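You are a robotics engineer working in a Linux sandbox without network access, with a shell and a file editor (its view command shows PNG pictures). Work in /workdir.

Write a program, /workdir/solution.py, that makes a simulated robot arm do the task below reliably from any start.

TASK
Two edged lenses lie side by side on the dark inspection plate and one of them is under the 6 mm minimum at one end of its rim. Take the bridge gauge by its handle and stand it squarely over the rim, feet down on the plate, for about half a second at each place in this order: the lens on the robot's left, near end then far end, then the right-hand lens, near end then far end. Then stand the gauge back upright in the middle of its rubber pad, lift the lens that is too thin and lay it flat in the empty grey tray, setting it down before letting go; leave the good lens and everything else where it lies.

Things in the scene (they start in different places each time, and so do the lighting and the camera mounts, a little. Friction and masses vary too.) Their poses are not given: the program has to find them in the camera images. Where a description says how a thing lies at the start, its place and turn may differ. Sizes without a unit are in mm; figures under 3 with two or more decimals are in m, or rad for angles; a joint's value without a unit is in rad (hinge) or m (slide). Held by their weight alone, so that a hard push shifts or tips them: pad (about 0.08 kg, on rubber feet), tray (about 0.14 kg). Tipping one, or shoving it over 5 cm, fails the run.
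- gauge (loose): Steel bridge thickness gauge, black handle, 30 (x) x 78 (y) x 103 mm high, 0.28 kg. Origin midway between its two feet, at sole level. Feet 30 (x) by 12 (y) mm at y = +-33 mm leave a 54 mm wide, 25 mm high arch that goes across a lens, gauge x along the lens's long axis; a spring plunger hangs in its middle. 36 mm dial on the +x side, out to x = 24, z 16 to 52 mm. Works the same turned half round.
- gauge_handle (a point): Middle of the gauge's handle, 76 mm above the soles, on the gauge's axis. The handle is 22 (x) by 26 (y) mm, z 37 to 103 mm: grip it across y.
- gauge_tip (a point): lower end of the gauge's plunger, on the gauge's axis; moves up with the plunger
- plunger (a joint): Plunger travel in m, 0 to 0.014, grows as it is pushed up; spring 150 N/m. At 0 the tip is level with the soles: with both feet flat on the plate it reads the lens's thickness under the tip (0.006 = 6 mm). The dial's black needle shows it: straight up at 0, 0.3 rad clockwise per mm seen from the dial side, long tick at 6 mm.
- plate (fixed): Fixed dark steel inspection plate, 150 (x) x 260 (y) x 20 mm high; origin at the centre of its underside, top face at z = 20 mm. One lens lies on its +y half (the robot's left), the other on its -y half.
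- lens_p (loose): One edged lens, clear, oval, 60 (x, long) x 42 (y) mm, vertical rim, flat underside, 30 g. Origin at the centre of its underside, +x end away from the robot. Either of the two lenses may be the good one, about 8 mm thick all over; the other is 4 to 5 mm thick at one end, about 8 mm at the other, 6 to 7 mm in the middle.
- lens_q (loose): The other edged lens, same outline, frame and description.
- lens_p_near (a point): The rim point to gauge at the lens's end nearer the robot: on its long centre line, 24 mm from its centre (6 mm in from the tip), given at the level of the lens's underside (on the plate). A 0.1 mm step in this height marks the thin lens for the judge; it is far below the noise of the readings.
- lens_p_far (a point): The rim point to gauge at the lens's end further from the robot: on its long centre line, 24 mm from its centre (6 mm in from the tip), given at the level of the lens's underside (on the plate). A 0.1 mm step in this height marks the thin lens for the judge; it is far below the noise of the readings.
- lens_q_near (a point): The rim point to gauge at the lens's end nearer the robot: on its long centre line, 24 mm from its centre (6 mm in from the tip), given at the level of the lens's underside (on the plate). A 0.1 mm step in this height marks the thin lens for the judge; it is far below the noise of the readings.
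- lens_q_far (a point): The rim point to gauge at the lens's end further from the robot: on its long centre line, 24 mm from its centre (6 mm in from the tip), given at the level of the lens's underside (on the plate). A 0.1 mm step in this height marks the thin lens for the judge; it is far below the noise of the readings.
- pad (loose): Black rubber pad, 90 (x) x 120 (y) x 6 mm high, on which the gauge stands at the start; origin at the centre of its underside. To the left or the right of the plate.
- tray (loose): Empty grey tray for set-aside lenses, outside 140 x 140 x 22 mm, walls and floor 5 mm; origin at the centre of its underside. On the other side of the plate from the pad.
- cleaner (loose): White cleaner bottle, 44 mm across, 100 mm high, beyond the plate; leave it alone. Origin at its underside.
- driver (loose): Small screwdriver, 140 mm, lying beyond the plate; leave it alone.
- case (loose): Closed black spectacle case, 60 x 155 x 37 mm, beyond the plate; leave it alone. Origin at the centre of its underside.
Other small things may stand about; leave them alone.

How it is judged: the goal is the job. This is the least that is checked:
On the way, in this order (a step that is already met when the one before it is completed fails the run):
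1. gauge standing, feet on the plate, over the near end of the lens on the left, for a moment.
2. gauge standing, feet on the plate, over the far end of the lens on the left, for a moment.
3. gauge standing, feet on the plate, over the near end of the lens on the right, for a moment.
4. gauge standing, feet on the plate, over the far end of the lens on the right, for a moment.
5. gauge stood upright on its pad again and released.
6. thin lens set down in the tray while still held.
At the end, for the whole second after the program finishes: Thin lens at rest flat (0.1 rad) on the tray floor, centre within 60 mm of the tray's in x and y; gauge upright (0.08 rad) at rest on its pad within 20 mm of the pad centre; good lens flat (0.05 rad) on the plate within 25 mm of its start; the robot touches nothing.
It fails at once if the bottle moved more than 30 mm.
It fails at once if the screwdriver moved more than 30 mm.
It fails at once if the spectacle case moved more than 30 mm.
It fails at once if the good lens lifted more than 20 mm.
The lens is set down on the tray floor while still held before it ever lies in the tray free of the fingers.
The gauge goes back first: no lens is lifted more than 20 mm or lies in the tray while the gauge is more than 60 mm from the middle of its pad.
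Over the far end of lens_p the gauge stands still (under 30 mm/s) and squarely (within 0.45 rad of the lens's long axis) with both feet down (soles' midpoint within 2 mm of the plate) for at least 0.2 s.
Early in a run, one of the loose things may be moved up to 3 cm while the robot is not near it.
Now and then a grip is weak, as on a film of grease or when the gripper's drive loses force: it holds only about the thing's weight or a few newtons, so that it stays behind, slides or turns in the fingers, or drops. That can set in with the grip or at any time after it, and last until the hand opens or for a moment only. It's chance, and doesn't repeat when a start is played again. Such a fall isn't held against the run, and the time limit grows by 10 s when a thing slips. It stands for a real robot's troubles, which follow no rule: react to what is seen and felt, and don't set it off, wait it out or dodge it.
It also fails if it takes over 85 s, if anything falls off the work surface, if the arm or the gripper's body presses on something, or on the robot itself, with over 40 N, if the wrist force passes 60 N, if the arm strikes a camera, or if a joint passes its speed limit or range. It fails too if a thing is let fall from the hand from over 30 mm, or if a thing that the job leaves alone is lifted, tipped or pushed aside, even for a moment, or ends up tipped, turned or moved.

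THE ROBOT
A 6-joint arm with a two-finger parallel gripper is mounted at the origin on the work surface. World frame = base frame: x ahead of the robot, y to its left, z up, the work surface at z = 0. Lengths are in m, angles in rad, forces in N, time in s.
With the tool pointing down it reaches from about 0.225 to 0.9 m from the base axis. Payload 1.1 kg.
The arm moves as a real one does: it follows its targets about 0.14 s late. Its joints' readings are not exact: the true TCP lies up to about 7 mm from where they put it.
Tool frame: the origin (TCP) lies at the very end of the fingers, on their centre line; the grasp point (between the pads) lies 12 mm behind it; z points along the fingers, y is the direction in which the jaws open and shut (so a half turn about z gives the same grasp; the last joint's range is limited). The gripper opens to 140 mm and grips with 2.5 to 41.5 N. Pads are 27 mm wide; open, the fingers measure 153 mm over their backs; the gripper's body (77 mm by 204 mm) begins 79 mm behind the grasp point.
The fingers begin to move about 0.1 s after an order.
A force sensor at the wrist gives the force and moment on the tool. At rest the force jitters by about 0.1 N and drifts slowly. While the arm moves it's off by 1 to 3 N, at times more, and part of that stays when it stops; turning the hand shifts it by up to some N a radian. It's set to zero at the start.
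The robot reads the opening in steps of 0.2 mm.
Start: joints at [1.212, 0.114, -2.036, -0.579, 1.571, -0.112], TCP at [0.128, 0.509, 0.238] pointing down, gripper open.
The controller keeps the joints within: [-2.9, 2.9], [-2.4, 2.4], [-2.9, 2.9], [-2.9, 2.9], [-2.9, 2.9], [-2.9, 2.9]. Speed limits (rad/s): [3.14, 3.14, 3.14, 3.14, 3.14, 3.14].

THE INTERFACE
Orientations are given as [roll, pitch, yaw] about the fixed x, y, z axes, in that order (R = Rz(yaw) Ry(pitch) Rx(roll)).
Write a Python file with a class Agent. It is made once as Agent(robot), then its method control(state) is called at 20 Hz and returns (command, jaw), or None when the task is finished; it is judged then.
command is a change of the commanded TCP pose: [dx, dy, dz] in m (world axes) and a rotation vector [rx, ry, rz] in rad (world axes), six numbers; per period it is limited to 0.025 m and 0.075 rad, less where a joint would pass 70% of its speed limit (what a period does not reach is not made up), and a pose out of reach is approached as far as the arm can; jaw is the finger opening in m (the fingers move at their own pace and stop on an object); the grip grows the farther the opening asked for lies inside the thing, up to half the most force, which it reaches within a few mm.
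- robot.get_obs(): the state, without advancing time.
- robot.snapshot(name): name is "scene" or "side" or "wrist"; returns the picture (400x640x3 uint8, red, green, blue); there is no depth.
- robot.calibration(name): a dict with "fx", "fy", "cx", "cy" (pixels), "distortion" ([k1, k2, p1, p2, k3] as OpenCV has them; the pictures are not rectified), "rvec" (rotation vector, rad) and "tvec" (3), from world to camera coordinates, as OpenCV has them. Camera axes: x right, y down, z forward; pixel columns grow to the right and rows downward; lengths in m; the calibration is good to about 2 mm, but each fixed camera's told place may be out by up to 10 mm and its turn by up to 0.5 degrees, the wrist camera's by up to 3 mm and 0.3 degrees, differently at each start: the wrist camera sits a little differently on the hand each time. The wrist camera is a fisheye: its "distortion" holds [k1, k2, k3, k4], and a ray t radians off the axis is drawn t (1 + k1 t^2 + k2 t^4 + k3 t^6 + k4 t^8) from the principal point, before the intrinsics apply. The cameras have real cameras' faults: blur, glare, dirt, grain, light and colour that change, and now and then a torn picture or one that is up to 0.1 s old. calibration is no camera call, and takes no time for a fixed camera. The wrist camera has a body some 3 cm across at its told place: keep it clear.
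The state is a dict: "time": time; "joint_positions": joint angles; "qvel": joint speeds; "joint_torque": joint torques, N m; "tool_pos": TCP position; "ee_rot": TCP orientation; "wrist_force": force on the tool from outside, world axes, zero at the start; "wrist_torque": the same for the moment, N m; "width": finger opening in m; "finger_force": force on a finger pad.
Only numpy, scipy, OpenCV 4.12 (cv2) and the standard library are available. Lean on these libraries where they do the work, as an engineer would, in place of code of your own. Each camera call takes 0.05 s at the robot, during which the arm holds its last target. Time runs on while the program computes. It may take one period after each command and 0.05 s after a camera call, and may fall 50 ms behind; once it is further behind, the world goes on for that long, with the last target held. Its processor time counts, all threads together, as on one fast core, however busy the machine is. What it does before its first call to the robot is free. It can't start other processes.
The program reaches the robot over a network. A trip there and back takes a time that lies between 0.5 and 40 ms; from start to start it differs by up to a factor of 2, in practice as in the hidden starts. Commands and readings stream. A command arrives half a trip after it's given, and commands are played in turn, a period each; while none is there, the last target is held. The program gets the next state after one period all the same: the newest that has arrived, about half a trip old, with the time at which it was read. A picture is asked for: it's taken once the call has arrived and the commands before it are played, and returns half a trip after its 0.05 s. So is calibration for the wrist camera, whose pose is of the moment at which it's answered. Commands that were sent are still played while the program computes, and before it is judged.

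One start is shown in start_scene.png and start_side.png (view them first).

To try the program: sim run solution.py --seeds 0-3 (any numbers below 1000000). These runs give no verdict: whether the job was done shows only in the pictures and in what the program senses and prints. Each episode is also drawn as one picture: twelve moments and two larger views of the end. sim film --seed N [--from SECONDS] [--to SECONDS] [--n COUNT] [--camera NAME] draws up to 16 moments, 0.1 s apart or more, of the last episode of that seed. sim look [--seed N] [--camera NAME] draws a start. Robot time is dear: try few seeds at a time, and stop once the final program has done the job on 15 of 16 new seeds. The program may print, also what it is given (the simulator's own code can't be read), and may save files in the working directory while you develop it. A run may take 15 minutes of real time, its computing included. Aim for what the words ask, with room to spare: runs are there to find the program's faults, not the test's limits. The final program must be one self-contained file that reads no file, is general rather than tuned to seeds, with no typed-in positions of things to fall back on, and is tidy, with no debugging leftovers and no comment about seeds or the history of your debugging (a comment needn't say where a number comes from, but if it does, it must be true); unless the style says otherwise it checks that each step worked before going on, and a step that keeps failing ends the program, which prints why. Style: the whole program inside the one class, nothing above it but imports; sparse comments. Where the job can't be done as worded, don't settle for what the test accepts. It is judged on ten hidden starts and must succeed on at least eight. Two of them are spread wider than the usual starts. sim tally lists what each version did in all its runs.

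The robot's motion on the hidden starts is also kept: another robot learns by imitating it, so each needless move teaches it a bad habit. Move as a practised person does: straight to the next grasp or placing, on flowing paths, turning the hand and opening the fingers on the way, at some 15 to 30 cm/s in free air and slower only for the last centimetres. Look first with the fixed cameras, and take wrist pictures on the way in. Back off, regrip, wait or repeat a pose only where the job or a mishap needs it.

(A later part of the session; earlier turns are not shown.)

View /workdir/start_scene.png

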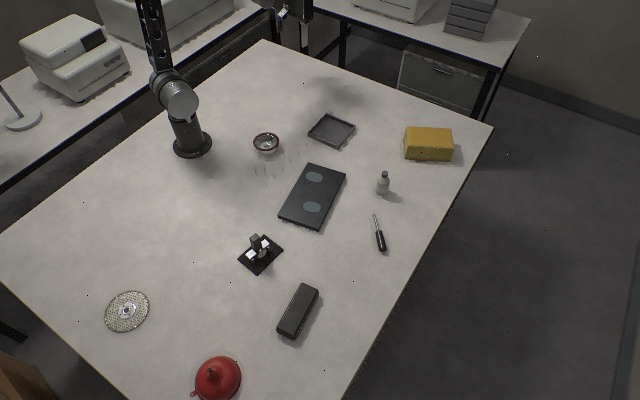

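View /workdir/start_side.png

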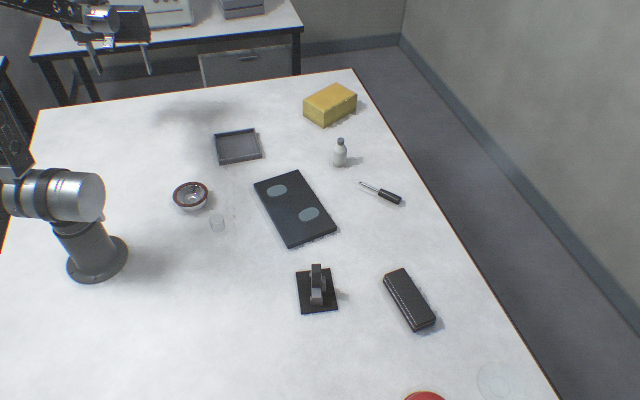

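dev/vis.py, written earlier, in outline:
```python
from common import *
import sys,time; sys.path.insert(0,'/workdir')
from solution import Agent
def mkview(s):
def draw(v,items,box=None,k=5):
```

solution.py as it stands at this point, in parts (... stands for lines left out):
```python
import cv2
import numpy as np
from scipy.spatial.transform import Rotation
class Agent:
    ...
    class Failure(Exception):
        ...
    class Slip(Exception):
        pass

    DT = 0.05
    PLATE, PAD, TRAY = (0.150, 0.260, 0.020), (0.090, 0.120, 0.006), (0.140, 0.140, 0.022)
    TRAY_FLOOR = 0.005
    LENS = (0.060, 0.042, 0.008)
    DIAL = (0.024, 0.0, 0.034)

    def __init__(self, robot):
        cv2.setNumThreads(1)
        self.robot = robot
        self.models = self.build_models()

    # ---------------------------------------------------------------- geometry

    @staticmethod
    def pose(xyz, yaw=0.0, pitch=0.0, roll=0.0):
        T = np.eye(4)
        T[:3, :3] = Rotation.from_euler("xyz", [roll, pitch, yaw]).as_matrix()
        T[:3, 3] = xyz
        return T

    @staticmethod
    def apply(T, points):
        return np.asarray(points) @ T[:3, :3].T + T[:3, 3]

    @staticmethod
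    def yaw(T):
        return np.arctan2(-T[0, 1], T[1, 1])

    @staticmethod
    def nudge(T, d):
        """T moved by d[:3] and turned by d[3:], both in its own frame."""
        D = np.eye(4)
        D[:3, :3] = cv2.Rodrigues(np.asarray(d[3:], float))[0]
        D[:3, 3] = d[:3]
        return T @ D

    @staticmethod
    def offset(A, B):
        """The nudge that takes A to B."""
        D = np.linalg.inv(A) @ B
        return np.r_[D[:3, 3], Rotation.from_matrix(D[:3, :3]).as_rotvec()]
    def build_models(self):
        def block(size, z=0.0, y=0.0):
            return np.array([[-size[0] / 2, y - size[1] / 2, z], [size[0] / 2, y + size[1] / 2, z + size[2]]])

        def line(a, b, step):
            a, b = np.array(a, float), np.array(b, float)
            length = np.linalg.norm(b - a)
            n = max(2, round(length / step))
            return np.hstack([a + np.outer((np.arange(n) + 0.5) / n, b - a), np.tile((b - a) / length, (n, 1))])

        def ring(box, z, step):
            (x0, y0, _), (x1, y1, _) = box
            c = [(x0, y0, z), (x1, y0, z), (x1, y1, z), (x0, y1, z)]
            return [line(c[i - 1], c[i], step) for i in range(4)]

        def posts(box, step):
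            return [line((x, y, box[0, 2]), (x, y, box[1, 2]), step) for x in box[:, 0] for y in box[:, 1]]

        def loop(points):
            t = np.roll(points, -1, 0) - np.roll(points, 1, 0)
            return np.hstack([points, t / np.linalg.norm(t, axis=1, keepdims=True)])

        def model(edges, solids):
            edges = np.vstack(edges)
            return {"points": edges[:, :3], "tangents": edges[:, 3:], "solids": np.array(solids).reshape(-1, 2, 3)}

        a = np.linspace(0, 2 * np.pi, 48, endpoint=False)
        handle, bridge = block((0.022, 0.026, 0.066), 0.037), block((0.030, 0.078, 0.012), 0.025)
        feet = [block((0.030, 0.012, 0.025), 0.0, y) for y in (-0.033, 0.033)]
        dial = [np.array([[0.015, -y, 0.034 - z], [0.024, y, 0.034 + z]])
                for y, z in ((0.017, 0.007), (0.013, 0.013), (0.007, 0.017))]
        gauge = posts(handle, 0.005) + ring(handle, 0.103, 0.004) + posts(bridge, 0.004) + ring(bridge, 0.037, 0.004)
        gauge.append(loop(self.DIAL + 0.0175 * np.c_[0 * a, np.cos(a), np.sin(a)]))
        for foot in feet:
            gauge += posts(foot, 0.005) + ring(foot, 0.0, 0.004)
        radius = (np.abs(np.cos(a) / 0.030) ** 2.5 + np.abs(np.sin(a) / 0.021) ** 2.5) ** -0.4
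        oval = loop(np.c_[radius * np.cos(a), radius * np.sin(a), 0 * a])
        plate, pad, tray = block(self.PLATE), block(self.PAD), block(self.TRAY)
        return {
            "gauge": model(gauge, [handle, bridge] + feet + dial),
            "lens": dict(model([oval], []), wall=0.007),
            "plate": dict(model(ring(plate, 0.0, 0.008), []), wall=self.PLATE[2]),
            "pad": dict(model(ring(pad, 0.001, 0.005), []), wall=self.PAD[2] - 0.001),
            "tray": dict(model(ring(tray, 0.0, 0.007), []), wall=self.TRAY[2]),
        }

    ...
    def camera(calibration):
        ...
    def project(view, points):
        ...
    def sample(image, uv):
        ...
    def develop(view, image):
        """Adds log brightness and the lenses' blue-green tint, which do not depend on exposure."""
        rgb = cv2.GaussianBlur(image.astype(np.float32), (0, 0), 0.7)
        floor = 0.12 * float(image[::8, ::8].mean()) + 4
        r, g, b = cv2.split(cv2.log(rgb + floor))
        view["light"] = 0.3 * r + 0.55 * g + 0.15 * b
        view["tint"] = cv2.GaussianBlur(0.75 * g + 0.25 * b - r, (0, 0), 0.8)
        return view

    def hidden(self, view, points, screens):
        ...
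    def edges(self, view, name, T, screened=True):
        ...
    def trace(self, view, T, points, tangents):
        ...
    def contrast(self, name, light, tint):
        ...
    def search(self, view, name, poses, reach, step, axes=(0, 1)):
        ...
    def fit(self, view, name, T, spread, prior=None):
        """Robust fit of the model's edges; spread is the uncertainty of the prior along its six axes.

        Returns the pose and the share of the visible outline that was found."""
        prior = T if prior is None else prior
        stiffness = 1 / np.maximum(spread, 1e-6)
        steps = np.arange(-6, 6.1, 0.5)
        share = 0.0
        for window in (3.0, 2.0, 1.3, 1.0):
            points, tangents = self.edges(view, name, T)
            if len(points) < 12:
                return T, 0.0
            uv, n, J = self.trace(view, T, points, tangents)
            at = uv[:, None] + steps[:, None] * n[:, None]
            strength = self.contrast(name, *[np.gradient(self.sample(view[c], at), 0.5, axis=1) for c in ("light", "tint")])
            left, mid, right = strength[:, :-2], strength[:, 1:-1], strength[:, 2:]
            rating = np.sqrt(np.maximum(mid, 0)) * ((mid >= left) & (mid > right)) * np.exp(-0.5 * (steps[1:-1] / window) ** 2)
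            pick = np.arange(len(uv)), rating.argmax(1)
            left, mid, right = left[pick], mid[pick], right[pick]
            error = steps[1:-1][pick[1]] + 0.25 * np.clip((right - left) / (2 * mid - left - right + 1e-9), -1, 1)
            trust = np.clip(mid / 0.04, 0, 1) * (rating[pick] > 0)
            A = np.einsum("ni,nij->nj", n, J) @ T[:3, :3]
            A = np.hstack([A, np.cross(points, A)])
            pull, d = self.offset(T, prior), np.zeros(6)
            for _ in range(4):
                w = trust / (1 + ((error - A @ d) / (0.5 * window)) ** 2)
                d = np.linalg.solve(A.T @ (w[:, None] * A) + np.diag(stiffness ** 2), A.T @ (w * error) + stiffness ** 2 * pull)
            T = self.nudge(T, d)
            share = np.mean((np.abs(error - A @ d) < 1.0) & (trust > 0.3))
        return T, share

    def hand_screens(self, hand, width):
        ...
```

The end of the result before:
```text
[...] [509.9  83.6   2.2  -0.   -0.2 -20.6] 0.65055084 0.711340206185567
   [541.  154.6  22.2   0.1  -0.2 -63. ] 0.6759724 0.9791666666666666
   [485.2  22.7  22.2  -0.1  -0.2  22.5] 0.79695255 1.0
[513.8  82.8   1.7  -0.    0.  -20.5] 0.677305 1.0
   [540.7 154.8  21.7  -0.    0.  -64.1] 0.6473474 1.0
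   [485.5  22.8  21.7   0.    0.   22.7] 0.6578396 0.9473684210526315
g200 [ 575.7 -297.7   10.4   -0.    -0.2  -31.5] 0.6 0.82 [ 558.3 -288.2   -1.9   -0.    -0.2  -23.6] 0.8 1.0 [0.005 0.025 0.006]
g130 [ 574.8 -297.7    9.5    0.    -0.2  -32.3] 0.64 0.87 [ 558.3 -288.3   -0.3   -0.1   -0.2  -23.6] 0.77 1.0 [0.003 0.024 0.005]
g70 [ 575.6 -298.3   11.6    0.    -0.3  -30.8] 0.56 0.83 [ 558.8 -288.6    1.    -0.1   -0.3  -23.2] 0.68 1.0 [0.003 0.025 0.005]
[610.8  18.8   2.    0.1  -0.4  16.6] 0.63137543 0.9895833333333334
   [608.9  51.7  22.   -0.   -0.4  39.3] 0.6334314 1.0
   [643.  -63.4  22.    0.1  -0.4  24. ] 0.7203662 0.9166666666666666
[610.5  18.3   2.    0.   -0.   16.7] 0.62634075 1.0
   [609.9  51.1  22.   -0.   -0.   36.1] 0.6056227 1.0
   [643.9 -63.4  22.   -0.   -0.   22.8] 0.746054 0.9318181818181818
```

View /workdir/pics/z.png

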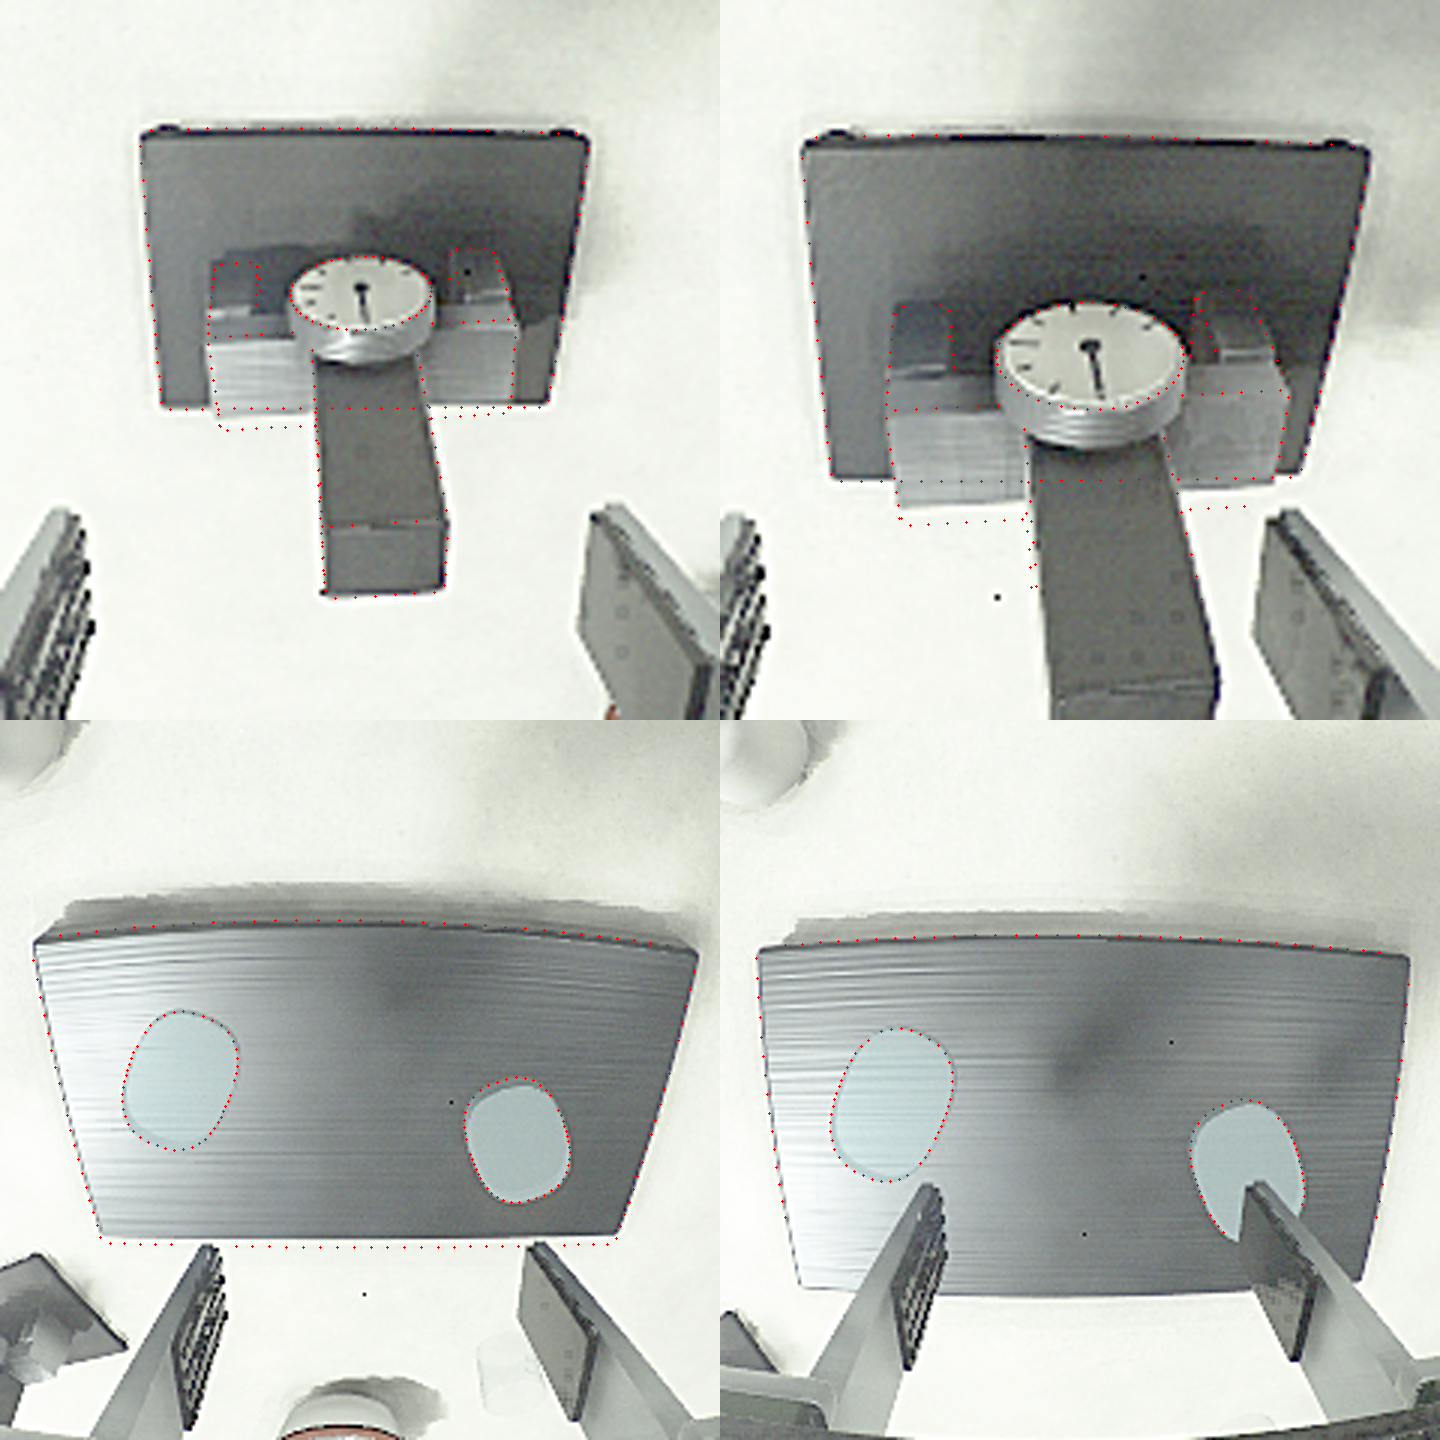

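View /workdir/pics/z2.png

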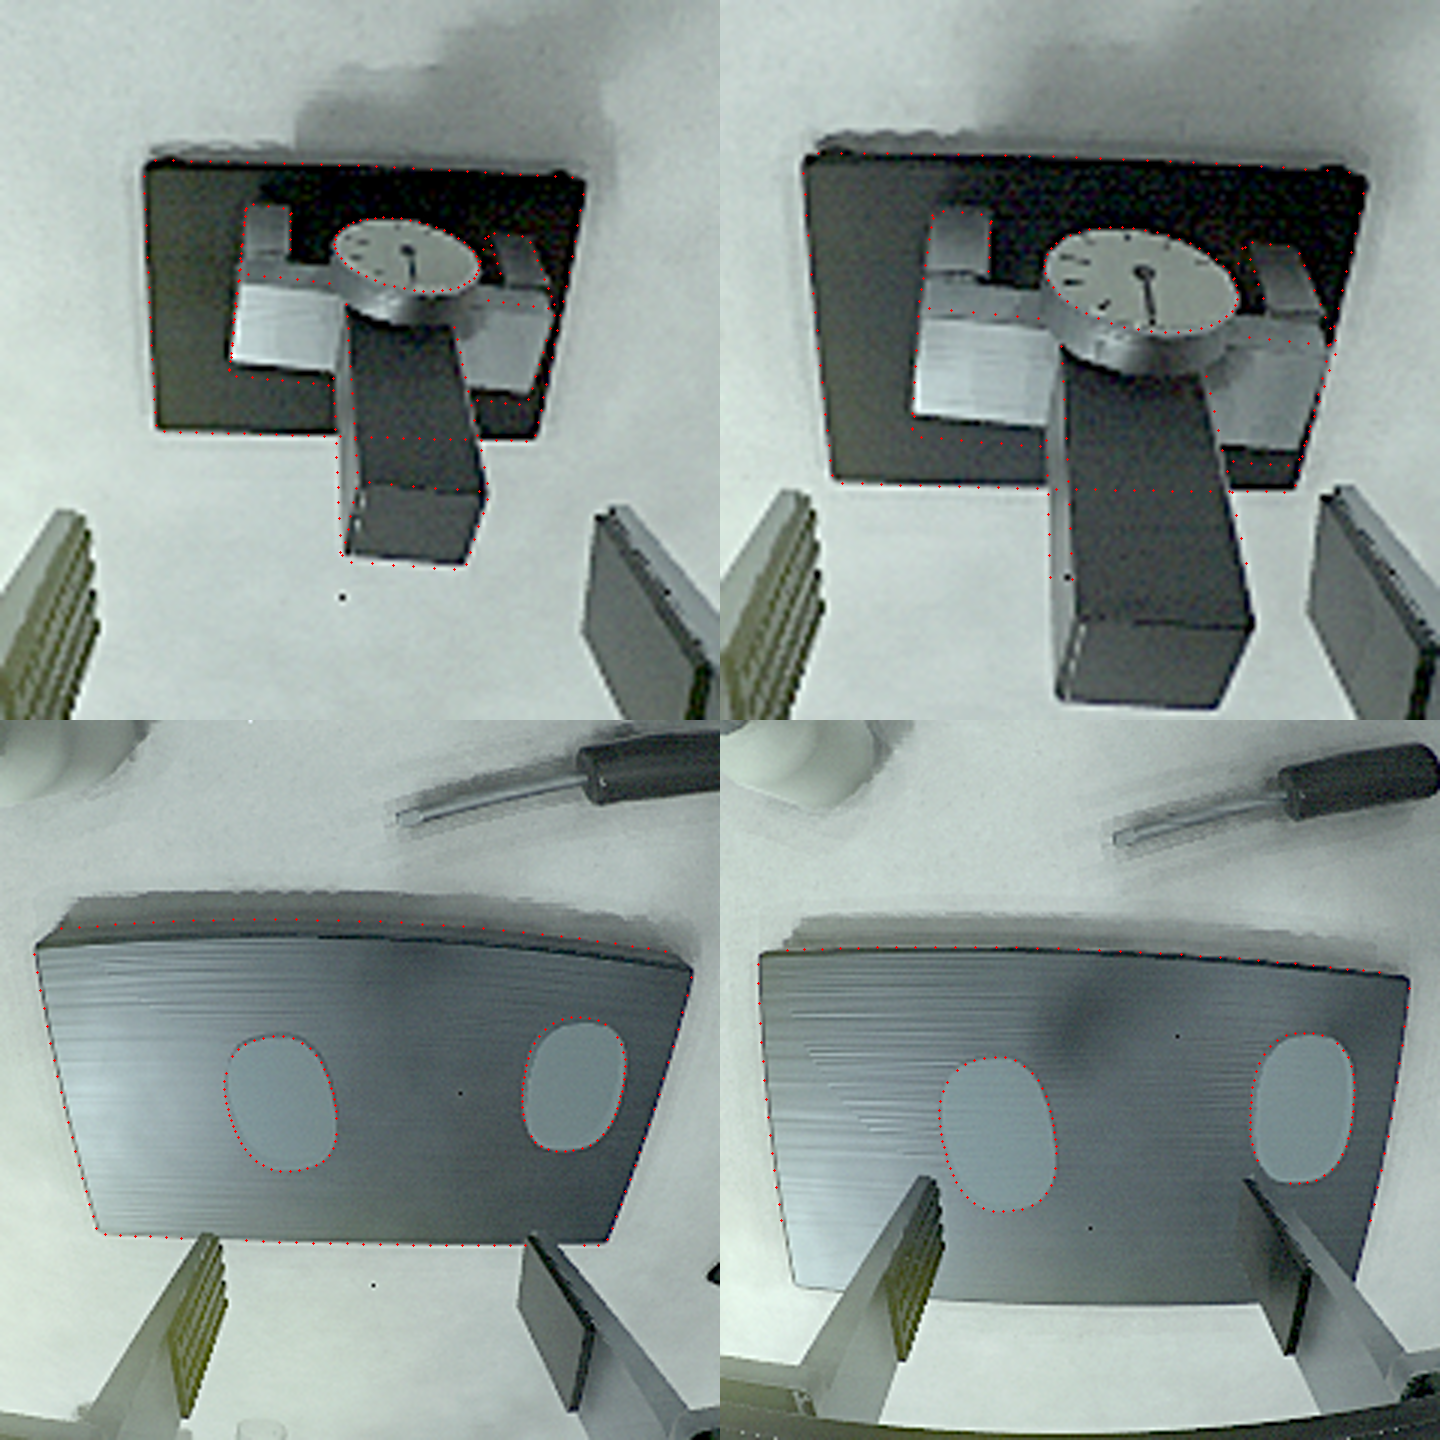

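```bash
cd /workdir; python3 - <<'E'
s=open('solution.py').read()
s=s.replace('''        self.models = self.build_models()
''','''        self.models = self.build_models()
        self.state = self.target = self.jaw = self.mount = None
        self.grip = None
        self.forces = []
        self.job = self.run()

    def control(self, state):
        self.state = state
        self.forces = self.forces[-19:] + [np.array(state["wrist_force"])]
        if self.target is None:
            self.target, self.jaw = self.hand(), state["width"]
        try:
            wanted = next(self.job)
        except StopIteration:
            return None
        except self.Failure as why:
            print(f"Stopped at {state['time']:.1f} s: {why}")
            return None
        shift = wanted[:3, 3] - self.target[:3, 3]
        turn = Rotation.from_matrix(wanted[:3, :3] @ self.target[:3, :3].T).as_rotvec()
        step = np.r_[shift, turn] / max(1, np.linalg.norm(shift) / 0.024, np.linalg.norm(turn) / 0.072)
        self.target = self.displaced(self.target, step)
        return step, self.jaw
''')
s=s.replace('''    DIAL = (0.024, 0.0, 0.034)
''','''    DIAL = (0.024, 0.0, 0.034)
    HANDLE_WIDTH, RIM_POINT, MINIMUM = 0.026, 0.024, 6.0
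    LEAN = 0.35  # leaning the hand toward the dial lets the wrist camera read it
    CARRY = 0.046
    FAST, NEAR, CREEP = 0.27, 0.10, 0.014
''')
s=s.replace('''    @staticmethod
    def offset(A, B):''','''    @staticmethod
    def displaced(T, d):
        """T moved by d[:3] and turned about its origin by d[3:], both in world axes."""
        T = T.copy()
        T[:3, :3] = cv2.Rodrigues(np.asarray(d[3:], float))[0] @ T[:3, :3]
        T[:3, 3] += d[:3]
        return T

    def raised(self, T, dz):
        return self.displaced(T, [0, 0, dz, 0, 0, 0])

    def level(self, T, z=None):
        return self.pose([T[0, 3], T[1, 3], T[2, 3] if z is None else z], self.yaw(T))

    @staticmethod
    def offset(A, B):''')
s=s.replace("block((0.030, 0.078, 0.012), 0.025)","block((0.027, 0.078, 0.012), 0.025)")
s=s.replace('''"lens": dict(model([oval], []), wall=0.007),
            "plate": dict(model(ring(plate, 0.0, 0.008), []), wall=self.PLATE[2]),''','''"lens": dict(model([oval], []), wall=0.007),
            "plate": model(ring(plate, self.PLATE[2], 0.008), []),''')
s=s.replace('''        view["light"] = 0.3 * r + 0.55 * g + 0.15 * b
''','''        grey = cv2.cvtColor(rgb, cv2.COLOR_RGB2GRAY) + floor
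        view["grey"], view["light"] = grey, cv2.log(grey)
''')
s=s.replace('''            strength = self.contrast(name, *[np.gradient(self.sample(view[c], at), 0.5, axis=1) for c in ("light", "tint")])
''','''            grey = self.sample(view["grey"], at)
            profiles = grey / grey.mean(1, keepdims=True), self.sample(view["tint"], at)
            strength = self.contrast(name, *np.gradient(profiles, 0.5, axis=2))
''')
s+='''
    def look(self, moving=False):
        """A wrist picture with what the hand hides in it."""
        image = self.robot.snapshot("wrist")
        self.state = self.robot.get_obs()
        hand = self.hand()
        view = dict(self.wrist, pose=hand @ self.mount, hand=hand, screens=[self.hand_screens(hand, self.state["width"])])
        return self.develop(view, image)

    def locate(self, view, name, guess, reach, turn, height=0.004):
        """Finds an upright thing within reach and turn of the guess."""
        pace = {"lens": 0.15, "gauge": 0.1}.get(name, 0.05)
        turns = np.linspace(-turn, turn, 2 * round(turn / pace) + 1)
        T, _ = self.search(view, name, [guess @ self.pose([0, 0, 0], a) for a in turns], reach, 0.002)
        return self.fit(view, name, T, [0.01, 0.01, height, 0, 0, 0.3])

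    def outline_scores(self, view, xs, ys, yaws):
        """How well the plate's, tray's and pad's silhouettes match, for each yaw and place on the grid."""
        X, Y = np.meshgrid(xs, ys)
        step, eye = xs[1] - xs[0], view["pose"][:3, 3]
        slopes = []
        for z in (0.0, self.PLATE[2]):
            top = self.sample(view["light"], self.project(view, np.dstack([X, Y, 0 * X + z])))
            g = np.array([cv2.Sobel(top, cv2.CV_32F, dx, 1 - dx, scale=1 / 8) for dx in (1, 0)])
            slopes.append(g / (np.hypot(*g) + 0.04))
        scores = np.zeros((3, len(yaws)) + X.shape, np.float32)
        for k, a in enumerate(yaws):
            axes = np.float32([[np.cos(a), np.sin(a)], [-np.sin(a), np.cos(a)]])
            sides = [[], [], []]
            for i, sign in ((0, 1), (0, -1), (1, 1), (1, -1)):
                n, t = sign * axes[i], axes[1 - i]
                foot, rim = [g[0] * n[0] + g[1] * n[1] for g in slopes]
                tall = np.where((eye[0] - X) * n[0] + (eye[1] - Y) * n[1] > 0, foot, rim)
                # Glare can make the plate brighter than the table.
                for b, (size, g) in enumerate(((self.PLATE, np.maximum(tall, -0.7 * tall)),
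                                               (self.TRAY, np.maximum(tall, 0)), (self.PAD, np.maximum(foot, 0)))):
                    g = np.pad(g * g, 40)
                    at = np.round((n * size[i] / 2 + np.outer(np.linspace(-0.44, 0.44, 10), t) * size[1 - i]) / step)
                    sides[b].append(sum(g[v:v + len(ys), u:u + len(xs)] for u, v in at.astype(int) + 40) / 10)
            scores[:, k] = np.mean(sides, 1) + 0.5 * np.min(sides, 1)
        return scores

    def survey(self):
        """Rough poses of plate, tray, pad and lenses from the two fixed cameras."""
        views = [self.develop(self.camera(self.robot.calibration(n)), self.robot.snapshot(n)) for n in ("scene", "side")]
        xs, ys, yaws = np.arange(0.2, 0.9, 0.005), np.arange(-0.65, 0.65, 0.005), np.linspace(-0.7, 0.7, 15)
        scores = [self.outline_scores(view, xs, ys, yaws) for view in views]
        grid = np.dstack(np.meshgrid(xs, ys))
        allowed, found = np.ones(grid.shape[:2], bool), []
        for b, name in enumerate(("plate", "tray", "pad")):
            # The two cameras' calibrations may disagree by a few grid steps.
            both = sum(np.array([cv2.dilate(layer, np.ones((7, 7))) for layer in s[b]]) for s in scores) * allowed
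            k, v, u = np.unravel_index(both.argmax(), both.shape)
            if both[k, v, u] < 1.1:
                return f"the fixed cameras do not show the {name}"
            near = np.abs(grid - grid[v, u]).max(2) < 0.016
            found.append([self.pose([*grid[near][s[b, k][near].argmax()], 0], yaws[k]) for s in scores])
            beside = (grid - grid[v, u]) @ [-np.sin(yaws[k]), np.cos(yaws[k])]
            if name == "plate":
                across, allowed = beside, np.abs(beside) > 0.16
            elif name == "tray":
                allowed &= across * across[v, u] < 0
        self.plate, self.tray, self.pad = [(a + b) / 2 for a, b in found]
        self.lenses = []
        for side in (1, -1):
            starts = [self.pose([0, side * 0.065, self.PLATE[2]], a) for a in np.linspace(-0.6, 0.6, 5)]
            seen = [self.search(view, "lens", [plate @ T for T in starts], (0.054, 0.048), 0.003)
                    for view, plate in zip(views, found[0])]
            k = int(seen[1][1] > seen[0][1])
            lens, _ = self.fit(views[k], "lens", seen[k][0], [0.01, 0.01, 0, 0, 0, 0.3])
            self.lenses.append(self.plate @ np.linalg.inv(found[0][k]) @ lens)
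        return None

    def read_dial(self, view, gauge):
        """Plunger travel in mm and the needle's contrast: the darkest spoke from any point near the hub."""
        angles = np.arange(-0.3, 4.3, 0.03)
        spokes = np.c_[0 * angles, np.sin(angles), np.cos(angles)][:, None] * np.linspace(0, 0.012, 13)[:, None]
        hubs = np.array([(0.0005, y, z) for y in np.linspace(-0.0015, 0.0015, 7) for z in np.linspace(-0.002, 0.002, 7)])
        face = self.DIAL + hubs[:, None, None] + spokes
        shade = self.sample(view["light"], self.project(view, self.apply(gauge, face)).reshape(-1, 13, 2)).reshape(face.shape[:3])
        hub = (shade[:, :, :2].mean((1, 2)) + 0.5 * shade.mean(2).min(1)).argmin()
        profile = shade[hub, :, 4:].mean(1)
        return angles[profile.argmin()] / 0.3, np.median(profile) - profile.min()

    # ---------------------------------------------------------------- motion

    def hand(self):
        return self.pose(self.state["tool_pos"], *self.state["ee_rot"][::-1])

    def wait(self, seconds):
        end = self.state["time"] + seconds - self.DT / 2
        while self.state["time"] < end:
            yield self.target

    def settle(self):
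        """Lets the arm catch up, then takes its reading as the commanded pose."""
        for _ in range(12):
            before = self.hand()
            yield self.target
            if np.linalg.norm(self.offset(before, self.hand())[:3]) < 0.0005:
                break
        if np.linalg.norm(self.offset(self.target, self.hand())[:3]) > 0.003:
            self.target = self.hand()

    def move(self, *legs, stop=None):
        """Runs through (pose, speed) legs, each starting while the last one slows. True if stop() ended it."""
        start = last = self.target
        plan, end, last_ramp = [], 0.0, 0.0
        for T, speed in legs:
            d = np.r_[T[:3, 3] - last[:3, 3], Rotation.from_matrix(T[:3, :3] @ last[:3, :3].T).as_rotvec()]
            length, angle = np.linalg.norm(d[:3]), np.linalg.norm(d[3:])
            ramp = min(0.1 + speed, 0.08 + np.sqrt(max(length, 0.1 * angle) / 1.2))
            cruise = max(length / speed, angle / 1.1, ramp)
            begin = max(0.0, end - min(ramp, last_ramp))
            plan.append((d, begin, ramp, cruise))
            last, last_ramp, end = T, ramp, begin + ramp + cruise

        def eased(t, ramp):
            u = np.clip(t / ramp, 0, 1)
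            return ramp * (u - np.sin(np.pi * u) / np.pi) / 2 + max(t - ramp, 0)

        t, clock = 0.0, self.state["time"]
        while t < end or np.abs(self.target - last).max() > 1e-5:
            if stop and stop():
                return True
            elapsed, clock = self.state["time"] - clock, self.state["time"]
            t += min(elapsed, 1.7 * self.DT) if elapsed > 1.5 * self.DT else self.DT
            T = start
            for d, begin, ramp, cruise in plan:
                T = self.displaced(T, d * (eased(t - begin, ramp) - eased(t - begin - cruise, ramp)) / cruise)
            yield T
        return False

    def touch(self, legs, goal, margin, force):
        """Follows the legs, then comes down on goal, creeping from margin above it. True on contact."""
        base = []

        def pressed():
            above = self.state["tool_pos"][2] - goal[2, 3]
            if np.linalg.norm(self.target[:2, 3] - goal[:2, 3]) > 0.004 or above > margin + 0.003:
                base[:] = [np.mean(self.forces[-3:], 0)[2]]
            elif not base:
                base.append(self.forces[-1][2])
            return self.forces[-1][2] - base[0] > force

        hit = yield from self.move(*legs, (self.raised(goal, margin), self.NEAR), (self.raised(goal, -margin - 0.003), self.CREEP), stop=pressed)
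        if hit:
            yield self.raised(self.target, max(0, self.state["tool_pos"][2] - self.target[2, 3] - 0.0003))
        return hit

    def close(self, width):
        """Grips; True if the fingers stopped on something of about that width."""
        self.jaw = width - 0.012
        yield from self.wait(0.2)
        for _ in range(30):
            before = self.state["width"]
            yield self.target
            if abs(self.state["width"] - before) < 0.0003 and before < width + 0.008:
                break
        return abs(self.state["width"] - width) < 0.004

    def release(self, width):
        self.jaw = width
        start = self.state["width"]
        for _ in range(20):
            yield self.target
            if self.state["width"] > min(start + 0.008, width - 0.002):
                break

    # ---------------------------------------------------------------- the job

    def grasp_of(self, gauge, z=0.055):
        return gauge @ self.pose([(z - 0.066) * np.tan(self.LEAN), 0, z], 0, self.LEAN, np.pi)

    def holding(self, T):
        """The hand pose that puts the held thing at T."""
        return T @ np.linalg.inv(self.grip)

    def look_with_gauge(self):
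        view = self.look()
        gauge, share = self.fit(view, "gauge", view["hand"] @ self.grip, [0.005, 0.001, 0.005, 0.002, 0.05, 0.005])
        print('   inhand', (1000*self.offset(view["hand"] @ self.grip, gauge)).round(1), round(share,2))
        view["screens"].append((gauge, self.models["gauge"]["solids"]))
        return view, gauge

    def take_gauge(self):
        guess = self.raised(self.pad, self.PAD[2])
        self.jaw = 0.075
        yield from self.move((self.grasp_of(guess, 0.135), self.FAST))
        yield from self.settle()
        view = self.look()
        gauge, share = self.locate(view, "gauge", guess, 0.056, 0.4)
        view["screens"].append((gauge, self.models["gauge"]["solids"]))
        self.pad, q = self.locate(view, "pad", self.pad, 0.05, 0.1)
        print('gauge', gauge[:3,3], share, self.pad[:3,3], q)
        self.jaw = 0.055
        yield from self.move((self.grasp_of(gauge, 0.115), self.NEAR), (self.grasp_of(gauge), 0.15))
        ok = yield from self.close(self.HANDLE_WIDTH)
        view = self.look()
        expected = view["hand"] @ np.linalg.inv(self.grasp_of(np.eye(4)))
        held, _ = self.search(view, "gauge", [expected], 0.008, 0.001)
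        held, share = self.fit(view, "gauge", held, [0.005, 0.005, 0.004, 0.002, 0.01, 0.01])
        print('held', ok, (1000*self.offset(expected, held)).round(1), share, held[:3,3], self.read_dial(view, held))
        self.grip = np.linalg.inv(view["hand"]) @ self.level(held)

    def measure(self, which, end):
        now = self.target @ self.grip
        spot = self.lenses[which] @ self.pose([end * self.RIM_POINT, 0, 0])
        margin = 0.002
        if which == 0 and end < 0:
            hover = self.level(spot @ self.pose([-0.008, 0, 0]), self.CARRY)
            yield from self.move((self.holding(self.level(now, self.CARRY)), 0.15), (self.holding(hover), self.FAST))
            yield from self.settle()
            view, gauge = self.look_with_gauge()
            old = self.plate
            self.plate, q = self.locate(view, "plate", self.plate, 0.025, 0.1)
            self.lenses = [self.plate @ np.linalg.inv(old) @ T for T in self.lenses]
            print('plate', self.plate[:3,3], q)
            lens, q = self.locate(view, "lens", self.lenses[0], 0.036, 0.45, 0)
            print('lens', (1000*self.offset(self.lenses[0], lens)).round(1), q)
            self.lenses[0] = lens
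            spot = lens @ self.pose([end * self.RIM_POINT, 0, 0])
            legs = [(self.holding(self.raised(spot, 0.016)), self.NEAR)]
            margin = 0.004
        else:
            legs = [(self.holding(self.raised(now, 0.018)), self.NEAR), (self.holding(self.raised(spot, 0.018)), self.FAST)]
        hit = yield from self.touch(legs, self.holding(spot), margin, 4.0)
        landed = self.state["time"]
        yield from self.wait(0.1)
        view, gauge = self.look_with_gauge()
        print('station', which, end, hit, (1000*self.offset(spot, gauge)).round(1), self.read_dial(view, gauge), self.state['time'])
        z = (view["hand"] @ self.grip)[2, 3]
        self.lenses = [self.level(T, z) for T in self.lenses]
        self.readings[which].append(self.read_dial(view, gauge)[0])
        for k in (0, 1):
            lens, q = self.locate(view, "lens", self.lenses[k], 0.036 if k > which and end < 0 else 0.004, 0.45 if k > which and end < 0 else 0, 0)
            print('  lens', k, (1000*self.offset(self.lenses[k], lens)).round(1), q)
            if k > which or end < 0:
                self.lenses[k] = lens
        yield from self.wait(landed + 0.55 - self.state["time"])

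    def return_gauge(self):
        now = self.target @ self.grip
        yield from self.move((self.holding(self.level(now, self.CARRY)), 0.15), (self.holding(self.level(self.pad, self.CARRY)), self.FAST))
        yield from self.settle()
        view, gauge = self.look_with_gauge()
        pad, q = self.locate(view, "pad", self.pad, 0.04, 0.2)
        print('pad', (1000*self.offset(self.pad, pad)).round(1), q)
        self.pad = pad
        spot = self.raised(pad, self.PAD[2])
        hit = yield from self.touch([], self.holding(spot), 0.004, 4.0)
        print('home', hit, (1000*self.offset(spot, self.hand() @ self.grip)).round(1))
        yield from self.release(0.066)

    def set_aside(self, which):
        down = self.pose([0, 0, 0], 0, 0, np.pi)
        lens = self.lenses[which]
        high = self.raised(self.target, 0.07)
        hover = self.raised(lens @ down, 0.04)
        yield from self.move((high, 0.2), (self.raised(hover, 0.03), self.FAST), (hover, self.NEAR))
        yield from self.settle()
        view = self.look()
        lens, q = self.locate(view, "lens", lens, 0.02, 0.15, 0)
        print('pick', (1000*self.offset(self.lenses[which], lens)).round(1), q)
        hit = yield from self.touch([], lens @ down, 0.005, 2.5)
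        print('touch', hit, self.hand()[2,3] - lens[2,3])
        yield self.raised(self.target, 0.001)
        ok = yield from self.close(self.LENS[1])
        print('closed', ok, self.state['width'])
        self.look()
        hover = self.level(self.tray, 0.052) @ down
        yield from self.move((self.raised(self.target, 0.03), 0.15), (hover, self.FAST))
        yield from self.settle()
        view = self.look()
        tray, q = self.locate(view, "tray", self.tray, 0.046, 0.15)
        print('tray', (1000*self.offset(self.tray, tray)).round(1), q)
        hit = yield from self.touch([], self.raised(tray, self.TRAY_FLOOR) @ down, 0.005, 2.5)
        print('touch', hit, self.hand()[2,3] - tray[2,3])
        yield from self.release(0.066)
        yield from self.move((self.raised(self.target, 0.06), 0.15))
        yield from self.settle()
        self.look()

    def run(self):
        self.wrist = self.camera(self.robot.calibration("wrist"))
        self.mount = np.linalg.inv(self.hand()) @ self.wrist["pose"]
        trouble = self.survey()
        if trouble:
            raise self.Failure(trouble)
        self.readings = [[], []]
        yield from self.take_gauge()
        for which in (0, 1):
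            for end in (-1, 1):
                yield from self.measure(which, end)
        yield from self.return_gauge()
        print(self.readings)
        yield from self.set_aside(int(np.argmin(np.min(self.readings, 1))))
'''
open('solution.py','w').write(s)
E
cat > dev/rec.py <<'E'
import sys; sys.path.insert(0,'/workdir')
import numpy as np, pickle, os, time, traceback
import solution
class Rob:
    def __init__(s,r,o): s.r=r;s.o=o
    def snapshot(s,n):
        im=s.r.snapshot(n); s.o.raw=(n,im); 
        if n!='wrist': s.o.fixed.append((n,im,s.r.calibration(n)))
        return im
    def calibration(s,n): return s.r.calibration(n)
    def get_obs(s): return s.r.get_obs()
class Agent(solution.Agent):
    def __init__(s,robot):
        s.log=[];s.views=[];s.fixed=[];s.fits=[]
        np.set_printoptions(suppress=True,precision=4,linewidth=200)
        super().__init__(Rob(robot,s))
    def look(s,*a,**k):
        v=super().look(*a,**k); v['id']=len(s.views)
        s.views.append(dict(img=s.raw[1],t=s.state['time'],pose=v['pose'],hand=v['hand'],k=v['k'],K=v['K'],screens=v['screens'],width=s.state['width'])); return v
    def fit(s,view,name,T,*a,**k):
        r=super().fit(view,name,T,*a,**k); s.fits.append((view.get('id',-1),name,T,r[0],r[1])); return r
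    def inject(s,r): return r
    def control(s,st):
        try: r=super().control(st)
        except Exception: traceback.print_exc(file=sys.stdout); r=None
        if r is not None: r=s.inject(r)
        s.log.append((st,s.target.copy(),s.jaw))
        if r is None or (st['time']>83 and not hasattr(s,'saved')):
            s.saved=1
            f='/workdir/data/r_%d_%d.pkl'%(time.time(),os.getpid()); print(f)
            pickle.dump(dict(log=s.log,views=s.views,fixed=s.fixed,fits=s.fits),open(f,'wb'))
        return r
E
cd dev; cat > surv.py <<'E'
from vis import *
np.set_printoptions(suppress=True,linewidth=200)
ims=[]
for i in range(20):
    d=load(i)
    class R:
        def snapshot(s,n): return d[n][1][0]
        def calibration(s,n): return d[n][0]
    A.robot=R();t0=time.time();r=A.survey();t=time.time()-t0
    print(i,r,[fmt(T)[[0,1,5]] for T in (A.plate,A.tray,A.pad,*A.lenses)],round(t,2))
    v=A.camera(d['side'][0]);v['img']=d['side'][1][0]
    ims.append(draw(v,[('plate',A.plate),('lens',A.lenses[0]),('lens',A.lenses[1]),('pad',A.pad),('tray',A.tray)],(180,110,220,260),2))
save('z.png',grid(ims,5))
E
python3 surv.py
```

View /workdir/pics/z.png

```text
0 None [array([507.5,  85. , -20. ]), array([ 517.5, -407.5,  -20. ]), array([382.5, 342.5,  20. ]), array([535. , 161.6, -79.5]), array([480.3,  31.1,  31.5])] 0.17
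1 None [array([612.5,  15. ,  20. ]), array([572.5, 347.5,  10. ]), array([ 565. , -287.5,  -20. ]), array([614.7,  50. ,  34.9]), array([648.8, -61. ,  26.2])] 0.16
2 None [array([625.,  15., -10.]), array([445. , 397.5,   0. ]), array([ 560., -350.,  -10.]), array([633.4,  77.7,  -3.3]), array([652.3, -38.3, -14.8])] 0.16
3 None [array([562.5, -17.5, -20. ]), array([ 450., -390.,  -10.]), array([557.5, 265. ,  30. ]), array([560.4,  76.5, -23.1]), array([535.9, -98.5, -29.2])] 0.16
4 None [array([527.5, -77.5, -20. ]), array([ 510. , -347.5,   10. ]), array([580. , 252.5,  30. ]), array([546.7, -25.4,   8.4]), array([ 506.5, -113.9,  -36.8])] 0.16
5 None [array([480.,  45.,   0.]), array([407.5, 380. , -20. ]), array([ 547.5, -242.5,  -20. ]), array([503.3,  83.8, -12.7]), array([511.2, -19.9, -38.1])] 0.16
6 None [array([ 632.5, -107.5,    0. ]), array([ 377.5, -335. ,   10. ]), array([445., 410., -30.]), array([637.1, -48.4, -17.1]), array([ 611.8, -135.9,    3.8])] 0.16
7 None [array([590., -80., -10.]), array([ 542.5, -395. ,  -10. ]), array([480., 390.,  30.]), array([627.1, -15.1,  -6.9]), array([ 600.4, -124.8,   -4. ])] 0.16
8 None [array([495. ,   7.5,  10. ]), array([ 467.5, -312.5,   10. ]), array([515. , 417.5, -20. ]), array([489.4,  42.7,  40.6]), array([525.2, -62. ,  31.9])] 0.16
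9 None [array([555.,  30.,  10.]), array([ 592.5, -240. ,  -10. ]), array([525. , 372.5, -10. ]), array([541.2,  84. ,  16.7]), array([588.3, -53.5, -22.2])] 0.17
10 None [array([675. , -27.5, -10. ]), array([ 442.5, -297.5,  -10. ]), array([602.5, 255. , -20. ]), array([655.2,  32.5,  -2.4]), array([682.1, -64.3,  -5. ])] 0.17
11 None [array([545., -40., -20.]), array([ 542.5, -390. ,   20. ]), array([420. , 272.5,  10. ]), array([529.5,  46.3,  -8.2]), array([532.1, -84. , -54.6])] 0.16
12 None [array([565. ,  42.5, -10. ]), array([ 550. , -292.5,   10. ]), array([382.5, 360. ,   0. ]), array([562.9,  84.6,  11.6]), array([543.4,   4.6, -34.6])] 0.17
13 None [array([467.5,  42.5, -10. ]), array([ 500. , -267.5,  -10. ]), array([467.5, 372.5,   0. ]), array([470.6, 121.9,  -9.8]), array([489.2,   7.6, -18.5])] 0.16
14 None [array([635., -20.,  20.]), array([547.5, 240. ,   0. ]), array([ 430. , -347.5,  -20. ]), array([618.9,  69.5,   2.7]), array([619.1, -63.9,   9.6])] 0.16
15 None [array([572.5, -22.5, -20. ]), array([ 520., -310.,  -10.]), array([522.5, 372.5, -10. ]), array([593.4,  28.5, -21.2]), array([554.8, -61.1,  10.8])] 0.17
16 None [array([ 512.5, -105. ,  -10. ]), array([ 492.5, -417.5,   20. ]), array([412.5, 370. ,  10. ]), array([533. , -35.3,  13.3]), array([ 533.8, -185.9,    2.9])] 0.17
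17 None [array([610. , -17.5,   0. ]), array([ 467.5, -295. ,  -10. ]), array([432.5, 270. ,   0. ]), array([627.7,  33.5,   5.3]), array([597.8, -93.4, -29.8])] 0.15
18 None [array([460., -50., -20.]), array([ 405. , -372.5,  -10. ]), array([517.5, 382.5,  20. ]), array([485.8,  22.8,  21.2]), array([ 448. , -139.1,  -10.4])] 0.18
19 None [array([522.5,  22.5, -20. ]), array([392.5, 342.5, -20. ]), array([ 560. , -282.5,    0. ]), array([545.9,  68.8,   2.7]), array([475.8, -45.4, -19.5])] 0.18
```

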